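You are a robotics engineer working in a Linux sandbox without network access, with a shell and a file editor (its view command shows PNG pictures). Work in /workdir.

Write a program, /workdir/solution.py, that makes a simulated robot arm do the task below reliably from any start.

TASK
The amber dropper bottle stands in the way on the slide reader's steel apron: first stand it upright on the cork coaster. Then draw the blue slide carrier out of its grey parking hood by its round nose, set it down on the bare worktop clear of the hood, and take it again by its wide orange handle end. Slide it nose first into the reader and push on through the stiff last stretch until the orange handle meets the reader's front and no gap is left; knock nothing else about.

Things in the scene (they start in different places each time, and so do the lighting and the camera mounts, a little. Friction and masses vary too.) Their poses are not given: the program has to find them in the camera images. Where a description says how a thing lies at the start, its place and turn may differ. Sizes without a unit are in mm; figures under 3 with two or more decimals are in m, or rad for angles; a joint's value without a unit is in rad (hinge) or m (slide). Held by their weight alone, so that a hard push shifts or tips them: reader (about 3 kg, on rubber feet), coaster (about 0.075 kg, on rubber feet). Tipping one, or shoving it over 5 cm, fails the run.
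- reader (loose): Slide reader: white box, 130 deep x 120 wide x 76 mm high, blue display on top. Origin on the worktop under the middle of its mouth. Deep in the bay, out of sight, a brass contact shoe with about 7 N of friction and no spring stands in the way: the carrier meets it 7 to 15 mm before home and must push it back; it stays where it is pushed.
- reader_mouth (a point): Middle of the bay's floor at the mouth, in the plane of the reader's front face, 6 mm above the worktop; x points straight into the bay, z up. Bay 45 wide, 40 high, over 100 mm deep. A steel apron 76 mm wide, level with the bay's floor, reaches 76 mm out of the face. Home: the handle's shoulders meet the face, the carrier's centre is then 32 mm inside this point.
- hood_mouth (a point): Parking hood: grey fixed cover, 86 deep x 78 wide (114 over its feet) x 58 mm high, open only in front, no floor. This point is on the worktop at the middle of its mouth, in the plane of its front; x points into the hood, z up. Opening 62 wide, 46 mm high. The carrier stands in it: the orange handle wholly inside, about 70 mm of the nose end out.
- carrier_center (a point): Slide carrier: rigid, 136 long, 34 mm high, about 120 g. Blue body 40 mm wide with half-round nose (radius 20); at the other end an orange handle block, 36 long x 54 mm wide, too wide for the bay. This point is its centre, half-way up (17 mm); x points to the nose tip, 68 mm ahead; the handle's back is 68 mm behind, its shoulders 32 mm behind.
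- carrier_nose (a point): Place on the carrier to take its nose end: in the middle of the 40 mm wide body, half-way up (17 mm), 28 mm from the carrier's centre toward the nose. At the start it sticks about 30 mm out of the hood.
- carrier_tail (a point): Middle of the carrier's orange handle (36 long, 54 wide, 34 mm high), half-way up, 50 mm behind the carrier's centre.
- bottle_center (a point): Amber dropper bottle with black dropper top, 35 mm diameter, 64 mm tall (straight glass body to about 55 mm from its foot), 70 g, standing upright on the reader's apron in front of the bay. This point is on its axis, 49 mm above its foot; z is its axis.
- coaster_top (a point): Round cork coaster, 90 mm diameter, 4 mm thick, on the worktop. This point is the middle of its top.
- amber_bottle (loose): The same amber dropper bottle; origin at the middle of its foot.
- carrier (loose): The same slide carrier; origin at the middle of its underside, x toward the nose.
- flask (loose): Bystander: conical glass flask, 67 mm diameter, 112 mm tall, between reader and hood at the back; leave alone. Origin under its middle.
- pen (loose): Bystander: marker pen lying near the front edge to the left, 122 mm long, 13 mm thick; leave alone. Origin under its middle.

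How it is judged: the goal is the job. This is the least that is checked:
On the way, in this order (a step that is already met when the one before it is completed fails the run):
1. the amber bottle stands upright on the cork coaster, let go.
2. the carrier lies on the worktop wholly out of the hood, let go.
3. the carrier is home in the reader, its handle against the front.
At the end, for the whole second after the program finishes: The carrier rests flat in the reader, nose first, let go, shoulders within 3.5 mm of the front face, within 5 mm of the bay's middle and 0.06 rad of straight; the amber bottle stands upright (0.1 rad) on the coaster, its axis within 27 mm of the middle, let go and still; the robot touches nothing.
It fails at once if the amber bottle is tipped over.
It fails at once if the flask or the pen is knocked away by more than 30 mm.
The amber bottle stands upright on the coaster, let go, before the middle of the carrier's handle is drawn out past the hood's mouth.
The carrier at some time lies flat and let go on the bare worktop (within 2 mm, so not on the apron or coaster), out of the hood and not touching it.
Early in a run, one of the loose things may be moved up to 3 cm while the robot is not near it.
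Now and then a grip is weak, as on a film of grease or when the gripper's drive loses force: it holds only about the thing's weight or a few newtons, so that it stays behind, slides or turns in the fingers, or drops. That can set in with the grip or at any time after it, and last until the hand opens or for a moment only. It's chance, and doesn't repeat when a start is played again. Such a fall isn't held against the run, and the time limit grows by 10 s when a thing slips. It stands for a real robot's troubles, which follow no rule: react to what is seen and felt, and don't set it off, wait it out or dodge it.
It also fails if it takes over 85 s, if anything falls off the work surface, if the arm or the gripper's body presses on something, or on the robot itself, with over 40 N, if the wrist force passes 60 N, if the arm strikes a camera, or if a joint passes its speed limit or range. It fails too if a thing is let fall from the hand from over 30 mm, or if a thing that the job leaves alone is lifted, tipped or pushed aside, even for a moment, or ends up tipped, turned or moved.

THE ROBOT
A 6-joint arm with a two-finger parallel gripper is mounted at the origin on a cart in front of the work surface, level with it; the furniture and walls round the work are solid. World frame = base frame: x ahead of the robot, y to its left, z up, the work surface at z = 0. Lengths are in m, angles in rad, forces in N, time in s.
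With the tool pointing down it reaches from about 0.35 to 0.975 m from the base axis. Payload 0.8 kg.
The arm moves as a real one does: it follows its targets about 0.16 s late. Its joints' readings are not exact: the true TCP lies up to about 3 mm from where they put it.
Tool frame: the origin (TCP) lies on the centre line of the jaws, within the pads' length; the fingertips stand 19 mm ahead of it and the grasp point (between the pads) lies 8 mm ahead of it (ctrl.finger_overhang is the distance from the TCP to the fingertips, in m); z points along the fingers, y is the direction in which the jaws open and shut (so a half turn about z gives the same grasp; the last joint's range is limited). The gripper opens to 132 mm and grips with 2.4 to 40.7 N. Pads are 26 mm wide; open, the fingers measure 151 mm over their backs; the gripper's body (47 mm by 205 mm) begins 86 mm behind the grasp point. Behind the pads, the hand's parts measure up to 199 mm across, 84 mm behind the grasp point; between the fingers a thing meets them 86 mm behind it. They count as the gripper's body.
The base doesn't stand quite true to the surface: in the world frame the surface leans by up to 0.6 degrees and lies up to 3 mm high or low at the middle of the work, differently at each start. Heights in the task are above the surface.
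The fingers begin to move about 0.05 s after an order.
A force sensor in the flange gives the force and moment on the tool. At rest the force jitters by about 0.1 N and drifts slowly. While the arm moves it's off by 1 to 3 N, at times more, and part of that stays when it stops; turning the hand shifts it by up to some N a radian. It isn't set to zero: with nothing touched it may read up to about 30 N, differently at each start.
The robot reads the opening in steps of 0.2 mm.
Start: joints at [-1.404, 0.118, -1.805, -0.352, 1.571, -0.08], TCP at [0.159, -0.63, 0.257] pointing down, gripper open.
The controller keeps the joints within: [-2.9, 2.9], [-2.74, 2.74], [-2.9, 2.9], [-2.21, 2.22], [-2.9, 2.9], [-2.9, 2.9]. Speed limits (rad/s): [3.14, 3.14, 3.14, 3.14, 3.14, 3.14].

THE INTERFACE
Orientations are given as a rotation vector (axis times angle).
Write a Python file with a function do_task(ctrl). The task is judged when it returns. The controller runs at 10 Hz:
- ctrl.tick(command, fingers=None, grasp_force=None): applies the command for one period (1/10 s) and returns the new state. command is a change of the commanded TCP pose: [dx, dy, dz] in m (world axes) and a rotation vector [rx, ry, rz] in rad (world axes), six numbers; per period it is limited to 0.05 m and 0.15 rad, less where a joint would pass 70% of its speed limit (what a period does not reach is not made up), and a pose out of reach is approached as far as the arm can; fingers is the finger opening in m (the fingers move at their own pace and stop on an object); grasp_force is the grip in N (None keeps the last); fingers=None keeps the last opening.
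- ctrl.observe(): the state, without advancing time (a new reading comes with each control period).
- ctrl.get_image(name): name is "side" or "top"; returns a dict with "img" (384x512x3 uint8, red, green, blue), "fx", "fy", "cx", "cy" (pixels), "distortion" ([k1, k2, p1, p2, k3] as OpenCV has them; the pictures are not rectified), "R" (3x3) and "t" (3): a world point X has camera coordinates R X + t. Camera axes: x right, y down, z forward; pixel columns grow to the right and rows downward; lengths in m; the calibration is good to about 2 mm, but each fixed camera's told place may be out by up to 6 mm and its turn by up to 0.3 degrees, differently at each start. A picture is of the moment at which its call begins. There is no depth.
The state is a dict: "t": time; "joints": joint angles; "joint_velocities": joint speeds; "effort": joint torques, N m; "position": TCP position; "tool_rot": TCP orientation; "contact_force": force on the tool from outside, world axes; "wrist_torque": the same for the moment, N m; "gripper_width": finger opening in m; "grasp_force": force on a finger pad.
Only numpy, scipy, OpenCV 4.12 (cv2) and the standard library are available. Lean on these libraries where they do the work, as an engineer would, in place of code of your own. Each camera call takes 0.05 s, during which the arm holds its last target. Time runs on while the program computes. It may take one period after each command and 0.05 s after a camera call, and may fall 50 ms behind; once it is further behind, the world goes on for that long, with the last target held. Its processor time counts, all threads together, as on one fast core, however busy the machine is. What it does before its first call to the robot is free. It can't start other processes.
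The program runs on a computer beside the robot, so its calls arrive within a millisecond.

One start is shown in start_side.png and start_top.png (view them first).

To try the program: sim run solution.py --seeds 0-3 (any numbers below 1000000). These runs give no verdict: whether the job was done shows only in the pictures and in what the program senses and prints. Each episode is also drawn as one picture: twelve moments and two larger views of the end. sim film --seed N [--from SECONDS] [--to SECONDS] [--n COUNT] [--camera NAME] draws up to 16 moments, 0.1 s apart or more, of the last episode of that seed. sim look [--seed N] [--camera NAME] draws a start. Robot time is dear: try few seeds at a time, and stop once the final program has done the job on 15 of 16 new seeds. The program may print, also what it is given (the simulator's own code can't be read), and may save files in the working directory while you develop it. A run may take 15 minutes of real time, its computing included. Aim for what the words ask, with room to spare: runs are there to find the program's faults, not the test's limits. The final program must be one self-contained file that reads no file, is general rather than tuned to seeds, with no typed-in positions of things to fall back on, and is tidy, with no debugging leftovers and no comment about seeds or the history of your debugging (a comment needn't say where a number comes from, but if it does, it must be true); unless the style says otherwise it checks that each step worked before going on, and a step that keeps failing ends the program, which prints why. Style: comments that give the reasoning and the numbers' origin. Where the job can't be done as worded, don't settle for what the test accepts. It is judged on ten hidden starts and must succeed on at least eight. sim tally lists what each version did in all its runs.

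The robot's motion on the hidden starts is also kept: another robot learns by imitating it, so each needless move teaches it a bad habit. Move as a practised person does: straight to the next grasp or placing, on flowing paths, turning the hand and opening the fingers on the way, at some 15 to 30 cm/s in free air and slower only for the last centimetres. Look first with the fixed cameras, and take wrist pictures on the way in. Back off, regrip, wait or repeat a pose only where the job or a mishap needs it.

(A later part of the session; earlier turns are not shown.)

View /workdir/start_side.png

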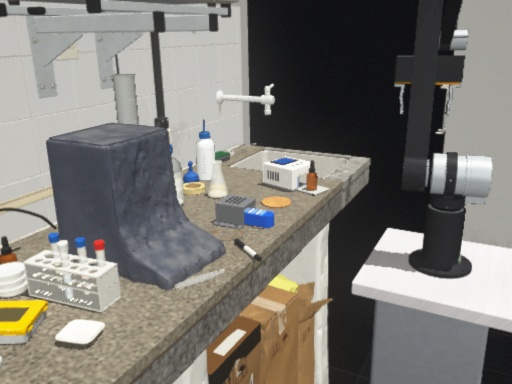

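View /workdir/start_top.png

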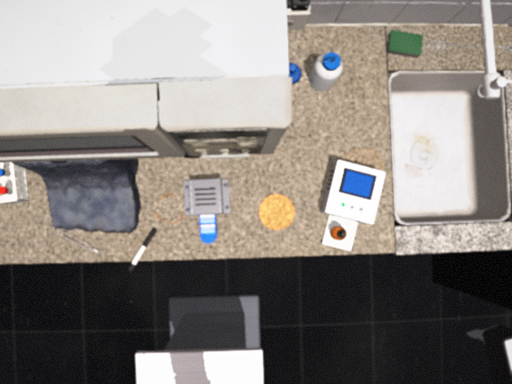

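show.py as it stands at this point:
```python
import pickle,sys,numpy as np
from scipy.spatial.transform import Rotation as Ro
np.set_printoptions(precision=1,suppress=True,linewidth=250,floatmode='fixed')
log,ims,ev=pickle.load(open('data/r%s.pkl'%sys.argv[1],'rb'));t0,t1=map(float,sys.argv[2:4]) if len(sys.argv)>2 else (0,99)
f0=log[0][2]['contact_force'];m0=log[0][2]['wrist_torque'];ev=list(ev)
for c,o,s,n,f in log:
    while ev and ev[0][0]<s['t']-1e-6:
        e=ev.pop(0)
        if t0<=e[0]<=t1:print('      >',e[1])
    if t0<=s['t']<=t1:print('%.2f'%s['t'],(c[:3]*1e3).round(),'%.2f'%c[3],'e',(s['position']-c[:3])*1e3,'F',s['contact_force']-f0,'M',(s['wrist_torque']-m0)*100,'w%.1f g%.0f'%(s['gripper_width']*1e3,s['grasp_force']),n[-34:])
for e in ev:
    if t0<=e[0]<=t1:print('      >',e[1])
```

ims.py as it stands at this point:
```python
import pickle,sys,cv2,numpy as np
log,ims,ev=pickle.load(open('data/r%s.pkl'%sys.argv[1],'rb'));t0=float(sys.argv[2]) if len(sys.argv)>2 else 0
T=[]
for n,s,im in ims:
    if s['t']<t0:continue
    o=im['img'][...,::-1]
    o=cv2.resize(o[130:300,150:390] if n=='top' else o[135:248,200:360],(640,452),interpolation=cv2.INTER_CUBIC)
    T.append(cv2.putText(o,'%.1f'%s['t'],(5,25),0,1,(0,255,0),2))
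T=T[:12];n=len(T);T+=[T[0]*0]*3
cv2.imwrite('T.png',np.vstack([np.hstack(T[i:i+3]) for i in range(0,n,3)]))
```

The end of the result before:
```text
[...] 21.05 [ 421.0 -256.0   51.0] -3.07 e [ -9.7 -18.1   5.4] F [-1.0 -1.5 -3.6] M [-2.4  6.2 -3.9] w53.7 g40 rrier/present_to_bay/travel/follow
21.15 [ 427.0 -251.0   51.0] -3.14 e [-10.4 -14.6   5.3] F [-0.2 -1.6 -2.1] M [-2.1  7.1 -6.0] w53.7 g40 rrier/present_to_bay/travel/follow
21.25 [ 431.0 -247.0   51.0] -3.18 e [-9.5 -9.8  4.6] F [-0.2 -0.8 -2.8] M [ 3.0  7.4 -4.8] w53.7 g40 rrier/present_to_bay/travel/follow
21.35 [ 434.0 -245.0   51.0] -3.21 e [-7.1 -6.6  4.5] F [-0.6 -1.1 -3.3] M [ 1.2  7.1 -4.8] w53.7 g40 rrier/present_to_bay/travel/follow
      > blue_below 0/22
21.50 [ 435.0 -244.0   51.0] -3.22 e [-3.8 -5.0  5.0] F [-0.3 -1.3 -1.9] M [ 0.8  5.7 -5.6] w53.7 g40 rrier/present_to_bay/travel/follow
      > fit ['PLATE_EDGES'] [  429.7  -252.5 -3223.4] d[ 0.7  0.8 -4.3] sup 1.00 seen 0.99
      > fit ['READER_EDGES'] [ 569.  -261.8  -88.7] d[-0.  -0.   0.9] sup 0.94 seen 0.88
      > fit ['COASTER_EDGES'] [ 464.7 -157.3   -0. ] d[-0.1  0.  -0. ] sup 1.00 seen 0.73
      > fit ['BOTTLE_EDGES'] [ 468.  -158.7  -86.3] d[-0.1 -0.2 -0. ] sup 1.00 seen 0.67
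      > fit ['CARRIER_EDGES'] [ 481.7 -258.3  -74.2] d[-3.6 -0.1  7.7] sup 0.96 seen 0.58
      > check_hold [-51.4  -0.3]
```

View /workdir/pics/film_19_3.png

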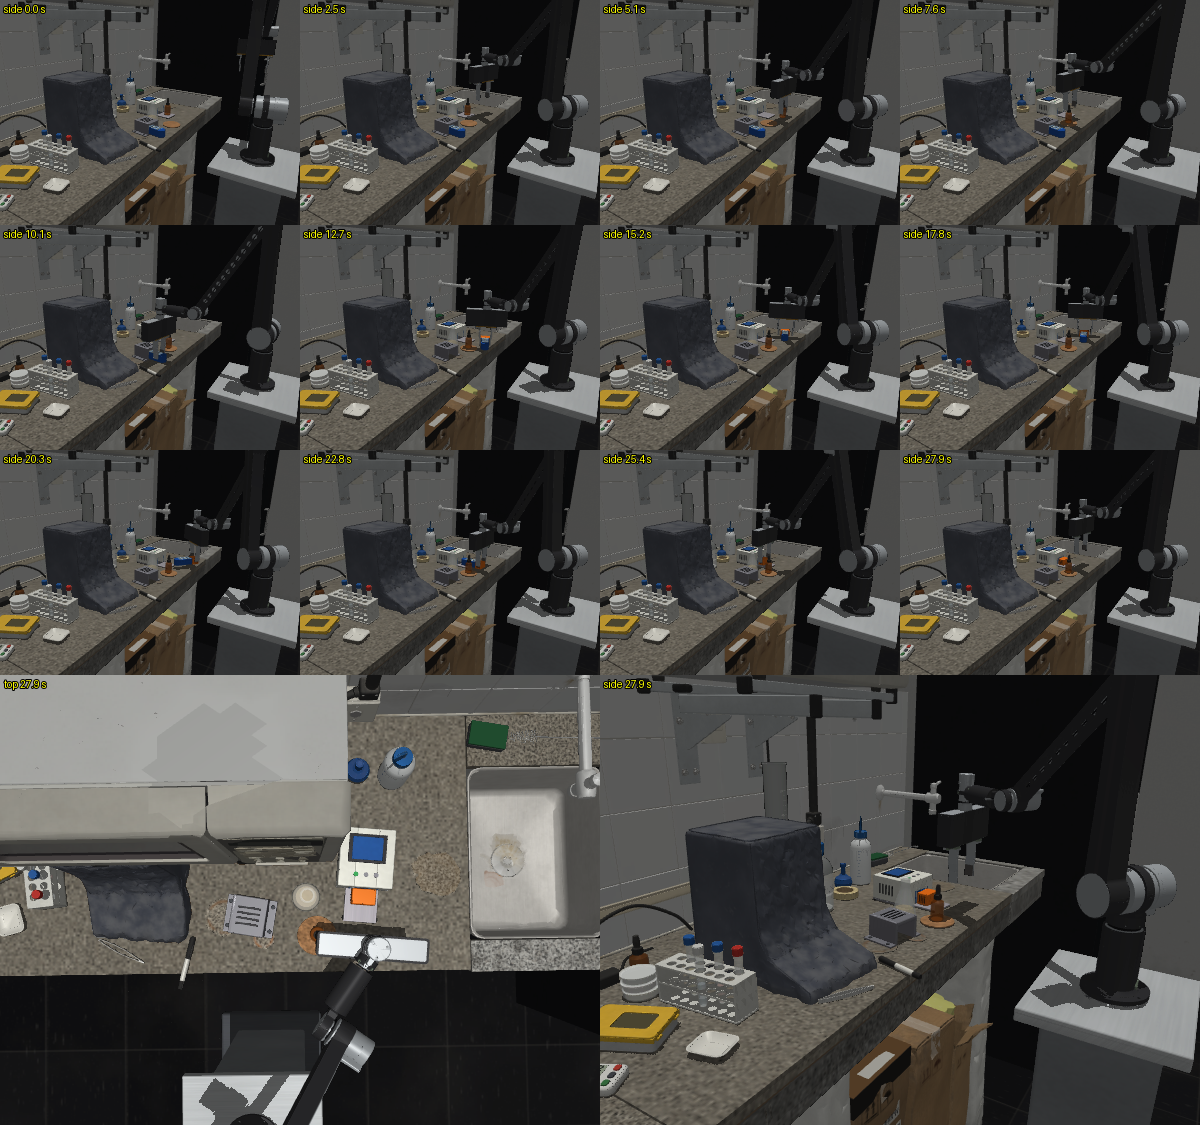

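```bash
cd /workdir && sim run dev.py --seeds 102,106,108,157 2>&1 | tail -40
```

```text
    16.6 Trying to load the carrier into the reader: the carrier doesn't lie clear on the worktop.
    19.1 Trying to load the carrier into the reader: the carrier doesn't lie clear on the worktop.
    20.4 Trying to load the carrier into the reader: the grip on the carrier has gone weak.
    22.9 Trying to load the carrier into the reader: the hand or its load ran into something.
    23.1 Trying to load the carrier into the reader: the hand or its load ran into something.
    23.6 Trying to load the carrier into the reader: the hand or its load ran into something.
    23.6 Stopping: could not load the carrier into the reader in 6 tries.
    hold ['[28.8 10.3]', '[24.8  2.6]', '[24.2 -8.5]', '[28.  0.]'] land ['46.6', '30.7', '32.3', '51.9'] offset [  4.3   3.3   0.  -12.9]
    blue ['[ 3 -3]'] 0/17 0/28 0/25 0/26 0/19 0/15 | amber 65.0@47.8 74.0@57.5 78.0@60.9 76.0@59.5 76.0@60.0 71.0@55.5 62.0@65.3
    weak [(20.2, 5.7), (20.3, 4.3), (20.4, 4.3), (20.5, 4.3), (20.6, 0.0), (20.7, 0.0), (20.8, 0.0), (20.9, 0.0), (21.0, 0.0), (21.1, 4.5), (21.2, 5.5), (21.3, 9.5)] stalls [(6.2, 0.2)]
    log 3563
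seed 106: ran (24.0 s)
  peaks (forces smoothed over 0.04 s; joint_speed as a share of its limit): {'wrist_N': 14.19, 'joint_speed': 0.3}
  printed:
    22.6 The carrier is home (gap seen: -1.4 mm).
    hold ['[25.5 -6.1]', '[ 27.5 -50.2]', '[-49.2 -10.8]'] land ['46.8', '32.1', '35.6'] offset [ -4.5  -2.9   0.  -15.3]
    blue ['[-2 -2]'] 0/15 0/17 0/15 0/40 0/62 0/73 0/28 | amber 63.0@47.5 78.0@61.5 77.0@61.7 76.0@61.0 76.0@60.0 62.0@63.5
    weak [] stalls []
    log 5452
seed 108: ran (24.03 s, 0.08 s of it while the program computed)
  peaks (forces smoothed over 0.04 s; joint_speed as a share of its limit): {'wrist_N': 14.98, 'joint_speed': 0.36}
  printed:
    22.6 The carrier is home (gap seen: 0.0 mm).
    hold ['[25.  -2.2]', '[ 27.1 -53.1]', '[-48.5   7.7]'] land ['45.7', '32.6', '37.5'] offset [ -0.5  -3.9   0.  -15.4]
    blue ['[-2  0]'] 0/15 0/18 0/16 0/17 0/19 0/18 0/19 | amber 59.0@47.4 75.0@62.8 74.0@61.8 72.0@60.4 59.0@62.1
    weak [] stalls [(10.0, 0.23)]
    log 5439
seed 157: ran (23.95 s)
  peaks (forces smoothed over 0.04 s; joint_speed as a share of its limit): {'wrist_N': 12.56, 'joint_speed': 0.35}
  printed:
    22.6 The carrier is home (gap seen: 0.0 mm).
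    hold ['[26.9 14.8]', '[ 27.  -46.7]', '[-51.   18.3]'] land ['45.7', '31.1', '39.8'] offset [ -4.4  -8.5   0.  -17.2]
    blue ['[-1  1]'] 0/13 0/15 0/15 0/14 0/22 0/20 | amber 59.0@47.8 69.0@57.7 71.0@60.9 70.0@59.8 70.0@59.6 57.0@63.8
    weak [] stalls []
    log 4787
seed 102 drawn, picture: /workdir/pics/film_23_102.png
seed 106 drawn, picture: /workdir/pics/film_23_106.png
seed 108 drawn, picture: /workdir/pics/film_23_108.png
seed 157 drawn, picture: /workdir/pics/film_23_157.png
4 run
```

```bash
cd /workdir && python3 show.py 3563 13.0 23.7 | cut -c1-150; python3 ims.py 3563 10
```

View /workdir/pics/film_23_102.png

```text
13.00 [394.0  -2.0  58.0] -1.04 e [-8.9  7.7 -1.8] F [ 0.5 -0.7 -1.4] M [ 4.2  4.0 -5.1] w39.9 g40 carrier/rest_carrier/travel/follow
13.10 [397.0  -7.0  58.0] -1.14 e [-9.8  8.0 -2.0] F [ 0.2  0.5 -0.9] M [ 3.3  1.7 -3.4] w39.9 g40 carrier/rest_carrier/travel/follow
13.20 [400.0 -11.0  58.0] -1.25 e [-10.0   8.3  -1.7] F [0.1 1.0 0.3] M [ 3.0  1.3 -2.6] w39.9 g40 carrier/rest_carrier/travel/follow
13.30 [404.0 -17.0  58.0] -1.35 e [-10.6   8.8  -1.8] F [ 0.2 -0.5  0.0] M [ 3.2  1.4 -1.5] w39.9 g40 carrier/rest_carrier/travel/follow
13.40 [408.0 -22.0  58.0] -1.46 e [-10.9   9.2  -1.7] F [ 0.7 -1.7 -1.8] M [ 3.4  0.9 -0.3] w39.9 g40 carrier/rest_carrier/travel/follow
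      > blue_below 0/25
13.55 [412.0 -28.0  58.0] -1.56 e [-10.1   7.8  -1.5] F [-0.9 -0.3 -0.8] M [2.3 0.1 1.3] w39.9 g40 carrier/rest_carrier/travel/follow
13.65 [416.0 -33.0  58.0] -1.66 e [-11.3   9.6  -1.7] F [0.0 0.8 0.6] M [3.5 0.3 2.3] w39.9 g40 carrier/rest_carrier/travel/follow
13.75 [421.0 -39.0  58.0] -1.76 e [-11.6  10.2  -1.6] F [-0.4 -0.1 -1.0] M [ 2.8 -1.0  2.0] w39.9 g40 carrier/rest_carrier/travel/follow
13.85 [425.0 -46.0  58.0] -1.86 e [-11.8  10.9  -1.5] F [-1.1 -0.3 -0.0] M [ 4.4 -0.6  3.9] w39.9 g40 carrier/rest_carrier/travel/follow
13.95 [430.0 -52.0  58.0] -1.97 e [-11.9  11.3  -1.5] F [ 0.5  0.1 -0.4] M [ 4.0 -1.5  4.4] w39.9 g40 carrier/rest_carrier/travel/follow
14.05 [435.0 -59.0  58.0] -2.07 e [-12.0  11.6  -1.4] F [ 0.2  0.5 -1.0] M [ 2.6 -2.1  5.4] w39.9 g40 carrier/rest_carrier/travel/follow
14.15 [439.0 -66.0  58.0] -2.17 e [-12.1  12.0  -1.4] F [ 0.8  0.6 -0.3] M [ 2.9 -2.2  5.3] w39.9 g40 carrier/rest_carrier/travel/follow
      > blue_below 0/26
14.30 [444.0 -73.0  58.0] -2.27 e [-10.7   9.8  -0.8] F [ 0.4 -0.3 -1.5] M [ 0.2 -2.1  6.4] w39.9 g40 carrier/rest_carrier/travel/follow
14.40 [449.0 -80.0  56.0] -2.37 e [-11.8  12.0  -0.1] F [ 0.4  1.4 -1.7] M [ 1.9 -1.1  7.0] w39.9 g40 carrier/rest_carrier/travel/follow
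14.50 [454.0 -87.0  55.0] -2.46 e [-11.8  12.5   0.8] F [1.7 0.2 0.3] M [ 0.7 -3.1  6.8] w39.9 g40 carrier/rest_carrier/travel/follow
14.60 [458.0 -95.0  53.0] -2.56 e [-11.7  13.2   1.0] F [ 1.4  1.3 -1.2] M [ 4.0 -4.1  7.2] w39.9 g40 carrier/rest_carrier/travel/follow
14.70 [ 463.0 -102.0   52.0] -2.66 e [-11.7  13.3   1.1] F [-0.4  0.4 -0.1] M [ 2.5 -4.3  6.9] w39.9 g40 carrier/rest_carrier/travel/follow
14.80 [ 468.0 -110.0   50.0] -2.76 e [-11.6  13.4   1.2] F [0.9 0.8 1.3] M [ 1.5 -4.5  6.9] w39.9 g40 carrier/rest_carrier/travel/follow
14.90 [ 472.0 -118.0   49.0] -2.86 e [-11.4  13.7   1.3] F [-0.6 -0.6 -0.3] M [ 1.4 -4.3  6.9] w39.9 g40 carrier/rest_carrier/travel/follow
      > blue_below 0/19
15.05 [ 476.0 -125.0   47.0] -2.96 e [-10.0  10.5   1.0] F [ 1.9 -0.0  0.2] M [-0.3 -4.2  6.2] w39.9 g40 carrier/rest_carrier/travel/follow
15.15 [ 480.0 -131.0   46.0] -3.03 e [-10.0  11.0   0.9] F [ 0.2  1.8 -1.3] M [ 0.5 -4.5  6.2] w39.9 g40 carrier/rest_carrier/travel/follow
15.25 [ 482.0 -135.0   44.0] -3.09 e [-8.7  9.4  1.9] F [ 0.1 -0.2 -0.8] M [ 0.3 -5.9  5.0] w39.9 g40 carrier/rest_carrier/travel/follow
15.35 [ 483.0 -137.0   39.0] -3.11 e [-6.8  6.5  5.2] F [-0.2 -0.7  0.9] M [-1.0 -6.1  4.8] w39.9 g40 carrier/rest_carrier/travel/follow
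15.45 [ 484.0 -138.0   36.0] -3.12 e [-5.5  4.0  4.9] F [ 0.2 -0.4  0.2] M [-1.0 -4.5  5.0] w39.9 g40 carrier/rest_carrier/travel/follow
15.55 [ 484.0 -138.0   35.0] -3.12 e [-4.1  2.3  2.8] F [ 0.1 -0.3 -0.0] M [-0.1 -4.7  4.9] w39.9 g40 rest_carrier/lay_down/w/touch_down
15.65 [ 484.0 -138.0   33.0] -3.12 e [-2.2  1.0  2.6] F [ 0.7  0.6 -0.3] M [-0.7 -5.8  4.7] w39.9 g40 rest_carrier/lay_down/w/touch_down
15.75 [ 484.0 -138.0   32.0] -3.12 e [-1.2  0.4  2.5] F [ 1.2  0.4 -0.5] M [ 0.3 -5.4  4.5] w39.9 g40 rest_carrier/lay_down/w/touch_down
15.85 [ 484.0 -138.0   30.0] -3.12 e [-0.7  0.2  2.4] F [ 0.7 -0.3 -0.6] M [ 0.3 -4.8  4.6] w39.9 g40 rest_carrier/lay_down/w/touch_down
15.95 [ 484.0 -138.0   29.0] -3.12 e [-0.5 -0.1  2.4] F [0.8 0.3 0.4] M [-0.2 -4.2  4.9] w39.9 g40 rest_carrier/lay_down/w/touch_down
16.05 [ 484.0 -138.0   28.0] -3.12 e [ 0.5 -0.4  3.2] F [0.6 0.1 1.6] M [ 1.9 -3.2  5.3] w39.9 g40 rest_carrier/lay_down/w/touch_down
16.15 [ 484.0 -138.0   26.0] -3.12 e [ 1.9 -0.9  4.5] F [-0.6 -0.0  4.1] M [14.0 20.0  6.3] w39.9 g40 rest_carrier/lay_down/w/touch_down
16.25 [ 484.0 -138.0   31.0] -3.12 e [ 2.7 -1.2  0.0] F [-0.2  0.4  5.0] M [15.6 20.7  7.3] w39.9 g40 rest_carrier/lay_down/w/touch_down
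      > touch_down 30.7
16.35 [ 484.0 -138.0   31.0] -3.12 e [ 1.0 -1.0 -1.5] F [1.4 0.0 1.6] M [-2.8 -7.3  4.2] w44.4 g0 rier/rest_carrier/lay_down/release
16.45 [ 484.0 -138.0   31.0] -3.12 e [-1.0 -0.2 -3.1] F [1.1 0.1 0.0] M [1.9 0.4 4.8] w62.2 g0 rier/rest_carrier/lay_down/release
16.55 [ 484.0 -138.0   31.0] -3.12 e [-0.0 -0.5 -1.4] F [0.3 0.5 1.4] M [-0.3 -2.0  4.3] w70.8 g0 rier/rest_carrier/lay_down/release
      > fit ['PLATE_EDGES'] [  488.3  -135.  -3140.1] d[ 0.   0.2 -5.1] sup 1.00 seen 1.00
      > fit ['READER_EDGES'] [ 499.5 -244.2 -221. ] d[-0.1 -0.   0.3] sup 0.96 seen 0.87
      > fit ['COASTER_EDGES'] [612.  -74.6  -0. ] d[-0.1  0.1 -0. ] sup 0.61 seen 1.00
      > fit ['COASTER_EDGES'] [612.  -74.6  -0. ] d[-0.1  0.1 -0. ] sup 0.61 seen 1.00
      > fit ['BOTTLE_EDGES'] [ 614.5  -74.3 -223.1] d[ 0.3 -0.2 -0. ] sup 0.71 seen 1.00
      > fit ['BOTTLE_EDGES'] [ 614.5  -74.3 -223.1] d[ 0.3 -0.2 -0. ] sup 0.71 seen 1.00
      > fit ['CARRIER_EDGES'] [ 463.  -135.1    1. ] d[-0.  -0.1  9.8] sup 0.95 seen 0.24
      > check_hold [24.8  2.6]
16.70 [ 486.0 -138.0   31.0] -3.12 e [-1.0 -0.6  0.1] F [1.1 0.0 1.0] M [-2.0 -5.5  4.6] w71.9 g0 rrier/rest_carrier/approach/follow
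16.80 [ 487.0 -138.0   31.0] -3.13 e [-4.0  0.4 -1.4] F [ 0.7 -0.1 -0.4] M [2.6 0.7 4.9] w71.9 g0 rrier/rest_carrier/approach/follow
16.90 [ 487.0 -138.0   31.0] -3.13 e [-2.3 -0.3  0.0] F [0.8 0.0 0.3] M [-1.1 -3.6  4.8] w72.1 g0 rrier/rest_carrier/approach/settle
      > fit ['PLATE_EDGES'] [  488.8  -135.4 -3140.9] d[-0.   0.  -0.2] sup 1.00 seen 1.00
      > fit ['READER_EDGES'] [ 499.5 -244.2 -220.8] d[ 0.  -0.   0.1] sup 0.95 seen 0.87
      > fit ['COASTER_EDGES'] [611.7 -74.7  -0. ] d[-0.2 -0.1  0. ] sup 0.63 seen 1.00
      > fit ['COASTER_EDGES'] [611.7 -74.7  -0. ] d[-0.2 -0.1  0. ] sup 0.63 seen 1.00
      > fit ['BOTTLE_EDGES'] [ 614.4  -73.9 -223.1] d[-0.1  0.4 -0. ] sup 0.75 seen 1.00
      > fit ['BOTTLE_EDGES'] [ 614.4  -73.9 -223.1] d[-0.1  0.4 -0. ] sup 0.75 seen 1.00
      > fit ['CARRIER_EDGES'] [ 463.  -135.     0.6] d[-0.1  0.1 -0.4] sup 1.00 seen 0.24
17.05 [ 487.0 -138.0   31.0] -3.13 e [-1.3 -0.7  0.8] F [1.0 0.1 0.2] M [-0.4 -2.0  4.2] w67.6 g0 load_carrier/rest_carrier/grip
17.15 [ 487.0 -138.0   31.0] -3.13 e [-0.6 -0.9  1.3] F [ 1.0 -0.1  0.5] M [-0.2 -1.9  4.6] w49.7 g0 load_carrier/rest_carrier/grip
17.25 [ 487.0 -138.0   31.0] -3.13 e [-0.5 -1.0  1.4] F [0.6 0.1 0.0] M [ 0.1 -3.5  5.3] w39.9 g40 load_carrier/rest_carrier/grip
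17.35 [ 487.0 -138.0   31.0] -3.13 e [-0.5 -1.0  1.4] F [0.3 0.4 0.3] M [1.9 0.6 4.6] w39.9 g40 load_carrier/rest_carrier/grip
17.45 [ 487.0 -138.0   34.0] -3.13 e [-0.4 -1.0 -1.7] F [ 0.6  0.4 -0.3] M [-1.4 -6.3  3.9] w39.9 g40 carrier/rest_carrier/travel/follow
17.55 [ 487.0 -138.0   43.0] -3.13 e [ -0.9  -0.9 -10.2] F [ 0.6  0.5 -0.5] M [ -0.8 -10.6   4.7] w39.9 g40 carrier/rest_carrier/travel/follow
17.65 [ 487.0 -137.0   51.0] -3.13 e [ -3.0  -1.4 -15.5] F [ 0.7  0.6 -1.2] M [ 0.5 -2.6  3.5] w39.9 g40 carrier/rest_carrier/travel/follow
17.75 [ 486.0 -132.0   54.0] -3.13 e [-0.2 -5.9 -8.8] F [ 1.1 -0.3 -0.2] M [-2.8 -6.7  5.0] w39.9 g40 carrier/rest_carrier/travel/follow
      > blue_below 0/15
17.90 [ 485.0 -121.0   51.0] -3.13 e [  2.1 -11.2   2.3] F [ 1.0 -0.4 -0.4] M [ 0.3 -2.4  4.8] w39.9 g40 carrier/rest_carrier/travel/follow
18.00 [ 483.0 -113.0   45.0] -3.13 e [  5.6 -15.9  10.5] F [ 2.1 -0.9 -0.6] M [-3.9 -9.8  4.8] w39.9 g40 carrier/rest_carrier/travel/follow
18.10 [ 483.0 -109.0   39.0] -3.13 e [  4.3 -11.1  13.1] F [-0.8  1.0 -0.4] M [1.6 0.3 4.9] w39.9 g40 carrier/rest_carrier/travel/follow
18.20 [ 483.0 -108.0   36.0] -3.13 e [ 3.9 -2.4 10.6] F [-0.5  1.0 -0.7] M [10.1 -5.7  5.1] w39.9 g40 carrier/rest_carrier/travel/follow
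18.30 [ 483.0 -108.0   33.0] -3.13 e [ 1.5 -1.8  7.9] F [ 0.6  0.8 -0.1] M [-0.3 -2.5  4.7] w39.9 g40 rest_carrier/lay_down/w/touch_down
18.40 [ 483.0 -108.0   32.0] -3.13 e [ 0.6 -1.5  5.3] F [ 0.5  0.0 -0.3] M [-0.5 -4.4  4.1] w39.9 g40 rest_carrier/lay_down/w/touch_down
18.50 [ 483.0 -108.0   30.0] -3.13 e [0.7 0.5 3.8] F [1.6 0.1 0.1] M [ 3.8 -5.2  4.3] w39.9 g40 rest_carrier/lay_down/w/touch_down
18.60 [ 483.0 -108.0   29.0] -3.13 e [ 0.8 -0.1  3.7] F [ 0.6 -0.7  1.6] M [0.5 1.4 4.6] w39.9 g40 rest_carrier/lay_down/w/touch_down
18.70 [ 483.0 -108.0   27.0] -3.13 e [ 2.2 -0.7  5.0] F [-1.6  0.9  7.5] M [24.5 70.6  5.0] w39.9 g40 rest_carrier/lay_down/w/touch_down
18.80 [ 483.0 -108.0   32.0] -3.13 e [ 2.9 -0.9  0.0] F [-0.7  0.6  8.4] M [27.9 81.0  4.2] w39.9 g40 rest_carrier/lay_down/w/touch_down
      > touch_down 32.3
18.90 [ 483.0 -108.0   32.0] -3.13 e [ 1.0 -0.3 -1.8] F [ 0.8 -0.2 -0.4] M [-0.1 -3.7  4.7] w44.4 g0 rier/rest_carrier/lay_down/release
19.00 [ 483.0 -108.0   32.0] -3.13 e [-1.5  0.8 -3.7] F [ 0.3 -0.3  0.4] M [0.9 0.7 4.7] w62.2 g0 rier/rest_carrier/lay_down/release
19.10 [ 483.0 -108.0   32.0] -3.13 e [-0.5  0.5 -1.8] F [1.3 0.1 0.6] M [-0.2 -3.4  4.9] w70.8 g0 rier/rest_carrier/lay_down/release
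      > fit ['PLATE_EDGES'] [  486.9  -104.9 -3140.6] d[0.1 0.1 1.3] sup 0.99 seen 1.00
      > fit ['READER_EDGES'] [ 499.4 -244.5 -217.8] d[-0.1 -0.2  3.1] sup 0.91 seen 0.87
      > fit ['COASTER_EDGES'] [612.1 -74.5  -0. ] d[0.4 0.2 0. ] sup 0.63 seen 1.00
      > fit ['COASTER_EDGES'] [612.1 -74.5  -0. ] d[0.4 0.2 0. ] sup 0.63 seen 1.00
      > fit ['BOTTLE_EDGES'] [ 614.7  -74.2 -223.1] d[ 0.3 -0.4  0. ] sup 0.71 seen 1.00
      > fit ['BOTTLE_EDGES'] [ 614.7  -74.2 -223.1] d[ 0.3 -0.4  0. ] sup 0.71 seen 1.00
      > fit ['CARRIER_EDGES'] [ 462.5 -105.2   -1.4] d[ 1.8 -0.8 -2.3] sup 0.96 seen 0.28
      > check_hold [24.2 -8.5]
19.25 [ 485.0 -108.0   32.0] -3.13 e [-2.2  0.4 -0.7] F [ 0.9 -0.2  0.5] M [-0.9 -5.0  4.7] w71.9 g0 rrier/rest_carrier/approach/follow
19.35 [ 486.0 -109.0   32.0] -3.13 e [-5.0  0.9 -1.8] F [ 0.5 -0.4 -0.6] M [ 1.2 -0.2  4.8] w71.9 g0 rrier/rest_carrier/approach/follow
19.45 [ 486.0 -109.0   32.0] -3.13 e [-4.0  0.5 -1.0] F [1.0 0.3 0.8] M [-0.4 -2.1  4.5] w72.1 g0 rrier/rest_carrier/approach/settle
19.55 [ 486.0 -109.0   32.0] -3.13 e [-3.2  0.3 -0.5] F [0.9 0.1 0.6] M [ 0.3 -1.7  4.6] w72.1 g0 rrier/rest_carrier/approach/settle
19.65 [ 486.0 -109.0   32.0] -3.13 e [-1.7 -0.3  0.7] F [0.9 0.0 0.3] M [-0.4 -2.2  4.9] w72.1 g0 rrier/rest_carrier/approach/settle
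      > fit ['PLATE_EDGES'] [  488.8  -105.6 -3143.7] d[ 0.1 -0.  -0.3] sup 1.00 seen 0.99
      > fit ['READER_EDGES'] [ 499.5 -244.4 -219.2] d[ 0.1  0.1 -1.4] sup 0.94 seen 0.87
      > fit ['COASTER_EDGES'] [612.  -74.6  -0. ] d[-0.1 -0.1 -0. ] sup 0.63 seen 1.00
      > fit ['COASTER_EDGES'] [612.  -74.6  -0. ] d[ 3.9 -0.1 -0. ] sup 0.63 seen 1.00
      > fit ['BOTTLE_EDGES'] [ 614.6  -73.8 -223.1] d[-0.1  0.5  0. ] sup 0.75 seen 1.00
      > fit ['BOTTLE_EDGES'] [ 614.6  -73.8 -223.1] d[-0.1  0.5  0. ] sup 0.75 seen 1.00
      > fit ['CARRIER_EDGES'] [ 462.7 -105.2   -4.1] d[ 0.2  0.1 -2.8] sup 1.00 seen 0.26
19.80 [ 486.0 -109.0   32.0] -3.13 e [-0.5 -0.2  1.5] F [0.3 0.0 0.0] M [-0.3 -2.0  4.8] w67.6 g0 load_carrier/rest_carrier/grip
19.90 [ 486.0 -109.0   32.0] -3.13 e [-0.1 -0.2  1.6] F [ 0.7 -0.0  0.2] M [ 0.7 -3.0  4.6] w49.7 g0 load_carrier/rest_carrier/grip
20.00 [ 486.0 -109.0   32.0] -3.13 e [ 0.0 -0.4  1.4] F [0.5 0.2 1.5] M [4.4 8.8 4.4] w39.9 g40 load_carrier/rest_carrier/grip
20.10 [ 486.0 -109.0   32.0] -3.13 e [ 0.3 -0.5  1.4] F [0.4 0.1 2.2] M [ 5.6 13.0  4.6] w39.9 g40 load_carrier/rest_carrier/grip
20.20 [ 486.0 -109.0   36.0] -3.13 e [ 0.4 -0.4 -2.1] F [ 1.1 -0.4  1.0] M [-1.3 -8.5  5.5] w40.0 g6 carrier/rest_carrier/travel/follow
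20.30 [ 486.0 -109.0   45.0] -3.13 e [ -1.2   0.3 -12.5] F [ 1.4  0.2 -0.6] M [-1.0 -7.6  4.6] w40.0 g4 carrier/rest_carrier/travel/follow
20.40 [ 484.0 -112.0   56.0] -3.13 e [ -1.3   3.5 -18.4] F [ 0.5 -0.4 -0.1] M [ 0.6 -1.3  5.3] w40.0 g4 carrier/rest_carrier/travel/follow
20.50 [ 489.0 -111.0   60.0] -3.14 e [ -4.5   2.8 -11.2] F [ 0.2 -0.7  0.4] M [ 4.3 -0.1  4.4] w39.9 g4 rrier/take_to_refuge/travel/follow
20.60 [ 498.0 -108.0   59.0] -3.14 e [-8.6 -2.3 -1.5] F [0.9 0.1 1.3] M [-0.2 -1.5  4.1] w9.5 g0 rrier/take_to_refuge/travel/follow
20.70 [ 501.0 -106.0   54.0] -3.14 e [-7.2 -6.3  5.9] F [ 1.1 -0.0  0.7] M [-0.0  0.1  4.3] w1.2 g0 rrier/take_to_refuge/travel/follow
20.80 [ 498.0 -105.0   50.0] -3.14 e [ 1.1 -5.6  9.4] F [ 0.4 -1.3  0.9] M [-1.6 -6.9  5.3] w0.5 g0 rrier/take_to_refuge/travel/follow
20.90 [ 489.0 -105.0   46.0] -3.14 e [10.2 -0.5  9.2] F [ 0.3  0.1 -0.6] M [0.8 0.8 5.0] w0.5 g0 rrier/take_to_refuge/travel/follow
21.00 [ 484.0 -106.0   42.0] -3.14 e [14.3 -2.2 12.1] F [ 1.6 -1.0  0.8] M [-2.3 -7.7  5.4] w0.5 g0 rrier/take_to_refuge/travel/follow
21.10 [ 481.0 -106.0   40.0] -3.14 e [12.9 -1.6 11.5] F [0.0 1.1 9.6] M [15.0 42.2  4.2] w0.5 g4 rrier/take_to_refuge/travel/follow
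21.20 [ 481.0 -106.0   38.0] -3.14 e [12.7 -1.6 14.4] F [ 0.8 -0.1 11.6] M [4.9 9.6 3.8] w0.5 g5 over_carrier/lay_down/w/touch_down
21.30 [ 481.0 -106.0   35.0] -3.14 e [13.2 -2.0 17.1] F [-4.1  1.6 19.0] M [ 34.0 102.9   4.3] w0.5 g9 over_carrier/lay_down/w/touch_down
21.40 [ 481.0 -106.0   32.0] -3.14 e [15.5 -3.4 20.0] F [-4.5  1.6 20.5] M [ 35.0 105.1   2.2] w0.5 g10 over_carrier/lay_down/w/touch_down
21.50 [ 481.0 -106.0   52.0] -3.14 e [16.6 -4.1  0.1] F [ 3.8 -0.8 12.0] M [-20.3 -64.0   2.1] w0.5 g6 over_carrier/lay_down/w/touch_down
      > touch_down 51.9
21.60 [ 481.0 -106.0   52.0] -3.14 e [ 8.8 -2.0 -0.0] F [ 2.0 -0.7  6.5] M [ -6.0 -18.8   3.7] w4.9 g3 recover_carrier/lay_down/release
21.70 [ 481.0 -106.0   52.0] -3.14 e [ 3.7 -3.7  0.1] F [ 2.1 -0.2  2.2] M [-15.0  -7.6   5.0] w22.8 g1 recover_carrier/lay_down/release
21.80 [ 481.0 -106.0   52.0] -3.14 e [ 1.3 -4.9  0.1] F [1.6 0.1 2.9] M [-9.2 -5.2  6.7] w43.0 g1 recover_carrier/lay_down/release
21.90 [ 481.0 -106.0   52.0] -3.14 e [ 0.2 -4.7  0.1] F [ 0.9 -0.7  2.6] M [-7.4 -1.4  5.6] w63.4 g1 recover_carrier/lay_down/release
22.00 [ 481.0 -106.0   52.0] -3.14 e [-0.1 -1.8 -0.4] F [1.2 0.2 2.5] M [ -3.2 -11.8   3.2] w71.0 g1 recover_carrier/lay_down/release
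      > fit ['PLATE_EDGES'] [  485.1  -106.3 -3158.3] d[-0.   0.1  1.3] sup 1.00 seen 1.00
      > fit ['READER_EDGES'] [ 499.3 -244.8 -214.2] d[-0.2 -0.4  5. ] sup 0.92 seen 0.85
      > fit ['COASTER_EDGES'] [612.1 -74.5  -0. ] d[0.1 0.1 0. ] sup 0.63 seen 1.00
      > fit ['COASTER_EDGES'] [612.1 -74.5  -0. ] d[0.1 0.1 0. ] sup 0.63 seen 1.00
      > fit ['BOTTLE_EDGES'] [ 614.4  -74.  -223.1] d[-0.2 -0.2 -0. ] sup 0.67 seen 1.00
      > fit ['BOTTLE_EDGES'] [ 614.4  -74.  -223.1] d[-0.2 -0.2 -0. ] sup 0.67 seen 1.00
      > fit ['CARRIER_EDGES'] [458.2 -98.1 -91.1] d[  6.7   6.1 -74.4] sup 0.40 seen 0.17
      > check_hold [28.  0.]
22.15 [ 481.0 -106.0   55.0] -3.14 e [-0.9 -1.4 -3.5] F [ 1.4 -0.3  1.6] M [ -2.6 -12.0   2.3] w71.9 g0 rrier/approach/reach/travel/follow
22.25 [ 481.0 -106.0   60.0] -3.14 e [-2.7  0.6 -7.6] F [ 0.7 -0.1 -0.5] M [0.5 0.1 5.1] w71.9 g0 rrier/approach/reach/travel/follow
22.35 [ 481.0 -107.0   59.0] -3.14 e [-1.8  0.9 -2.9] F [ 0.9 -0.3  0.2] M [-1.0 -4.2  4.4] w72.1 g0 rrier/approach/reach/travel/follow
22.45 [ 481.0 -107.0   51.0] -3.14 e [-2.5  2.1  5.0] F [ 0.3 -0.0 -0.2] M [ 0.0 -3.0  5.0] w72.1 g0 rrier/approach/reach/travel/follow
22.55 [ 481.0 -108.0   41.0] -3.14 e [ 0.3  2.0 14.7] F [ 1.2 -0.4  1.0] M [-2.1 -6.0  4.6] w72.1 g0 rrier/approach/reach/travel/follow
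22.65 [ 481.0 -108.0   35.0] -3.15 e [ 5.1  3.2 17.2] F [-2.3  1.3  7.7] M [35.0 43.5 11.9] w71.9 g3 rrier/approach/reach/travel/follow
22.75 [ 481.0 -108.0   32.0] -3.15 e [12.0  1.4 19.2] F [-4.7  0.8 21.5] M [101.5 107.1  24.3] w72.1 g10 rrier/approach/reach/travel/follow
22.85 [ 493.0 -107.0   51.0] -3.15 e [ 2.9 -1.1  0.1] F [-5.3  0.1 20.8] M [ 96.4 100.9  22.1] w72.1 g10 /approach/reach/travel/follow/halt
22.95 [ 492.0 -107.0   49.0] -3.15 e [ 3.6 -1.0  2.3] F [ 3.2 -0.1  6.3] M [ 17.8 -33.9   3.0] w72.1 g3 rrier/approach/reach/travel/follow
23.05 [ 495.0 -108.0   52.0] -3.15 e [-0.7  0.4 -0.1] F [ 2.4 -0.3  5.9] M [ 14.9 -28.5  -2.0] w72.1 g3 /approach/reach/travel/follow/halt
23.15 [ 494.0 -108.0   50.0] -3.15 e [1.0 0.4 1.9] F [ 1.8 -0.2  4.2] M [ 15.7 -24.8  -1.8] w72.1 g2 rrier/approach/reach/travel/follow
23.25 [ 490.0 -108.0   44.0] -3.15 e [5.3 0.6 7.7] F [2.0 0.0 5.2] M [ 21.7 -25.4  -2.7] w72.1 g2 rrier/approach/reach/travel/follow
23.35 [ 485.0 -108.0   38.0] -3.15 e [11.1  0.8 14.2] F [-0.9  0.2  9.7] M [44.5 50.5 12.0] w72.1 g5 rrier/approach/reach/travel/follow
23.45 [ 482.0 -108.0   34.0] -3.15 e [15.4  0.6 18.1] F [-3.8  0.1 18.7] M [ 77.5 101.0  23.1] w72.1 g9 rrier/approach/reach/travel/follow
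23.55 [ 498.0 -107.0   52.0] -3.15 e [ 0.7 -0.5 -0.2] F [-4.0  0.1 20.1] M [98.5 93.2 20.5] w72.1 g10 /approach/reach/travel/follow/halt
```

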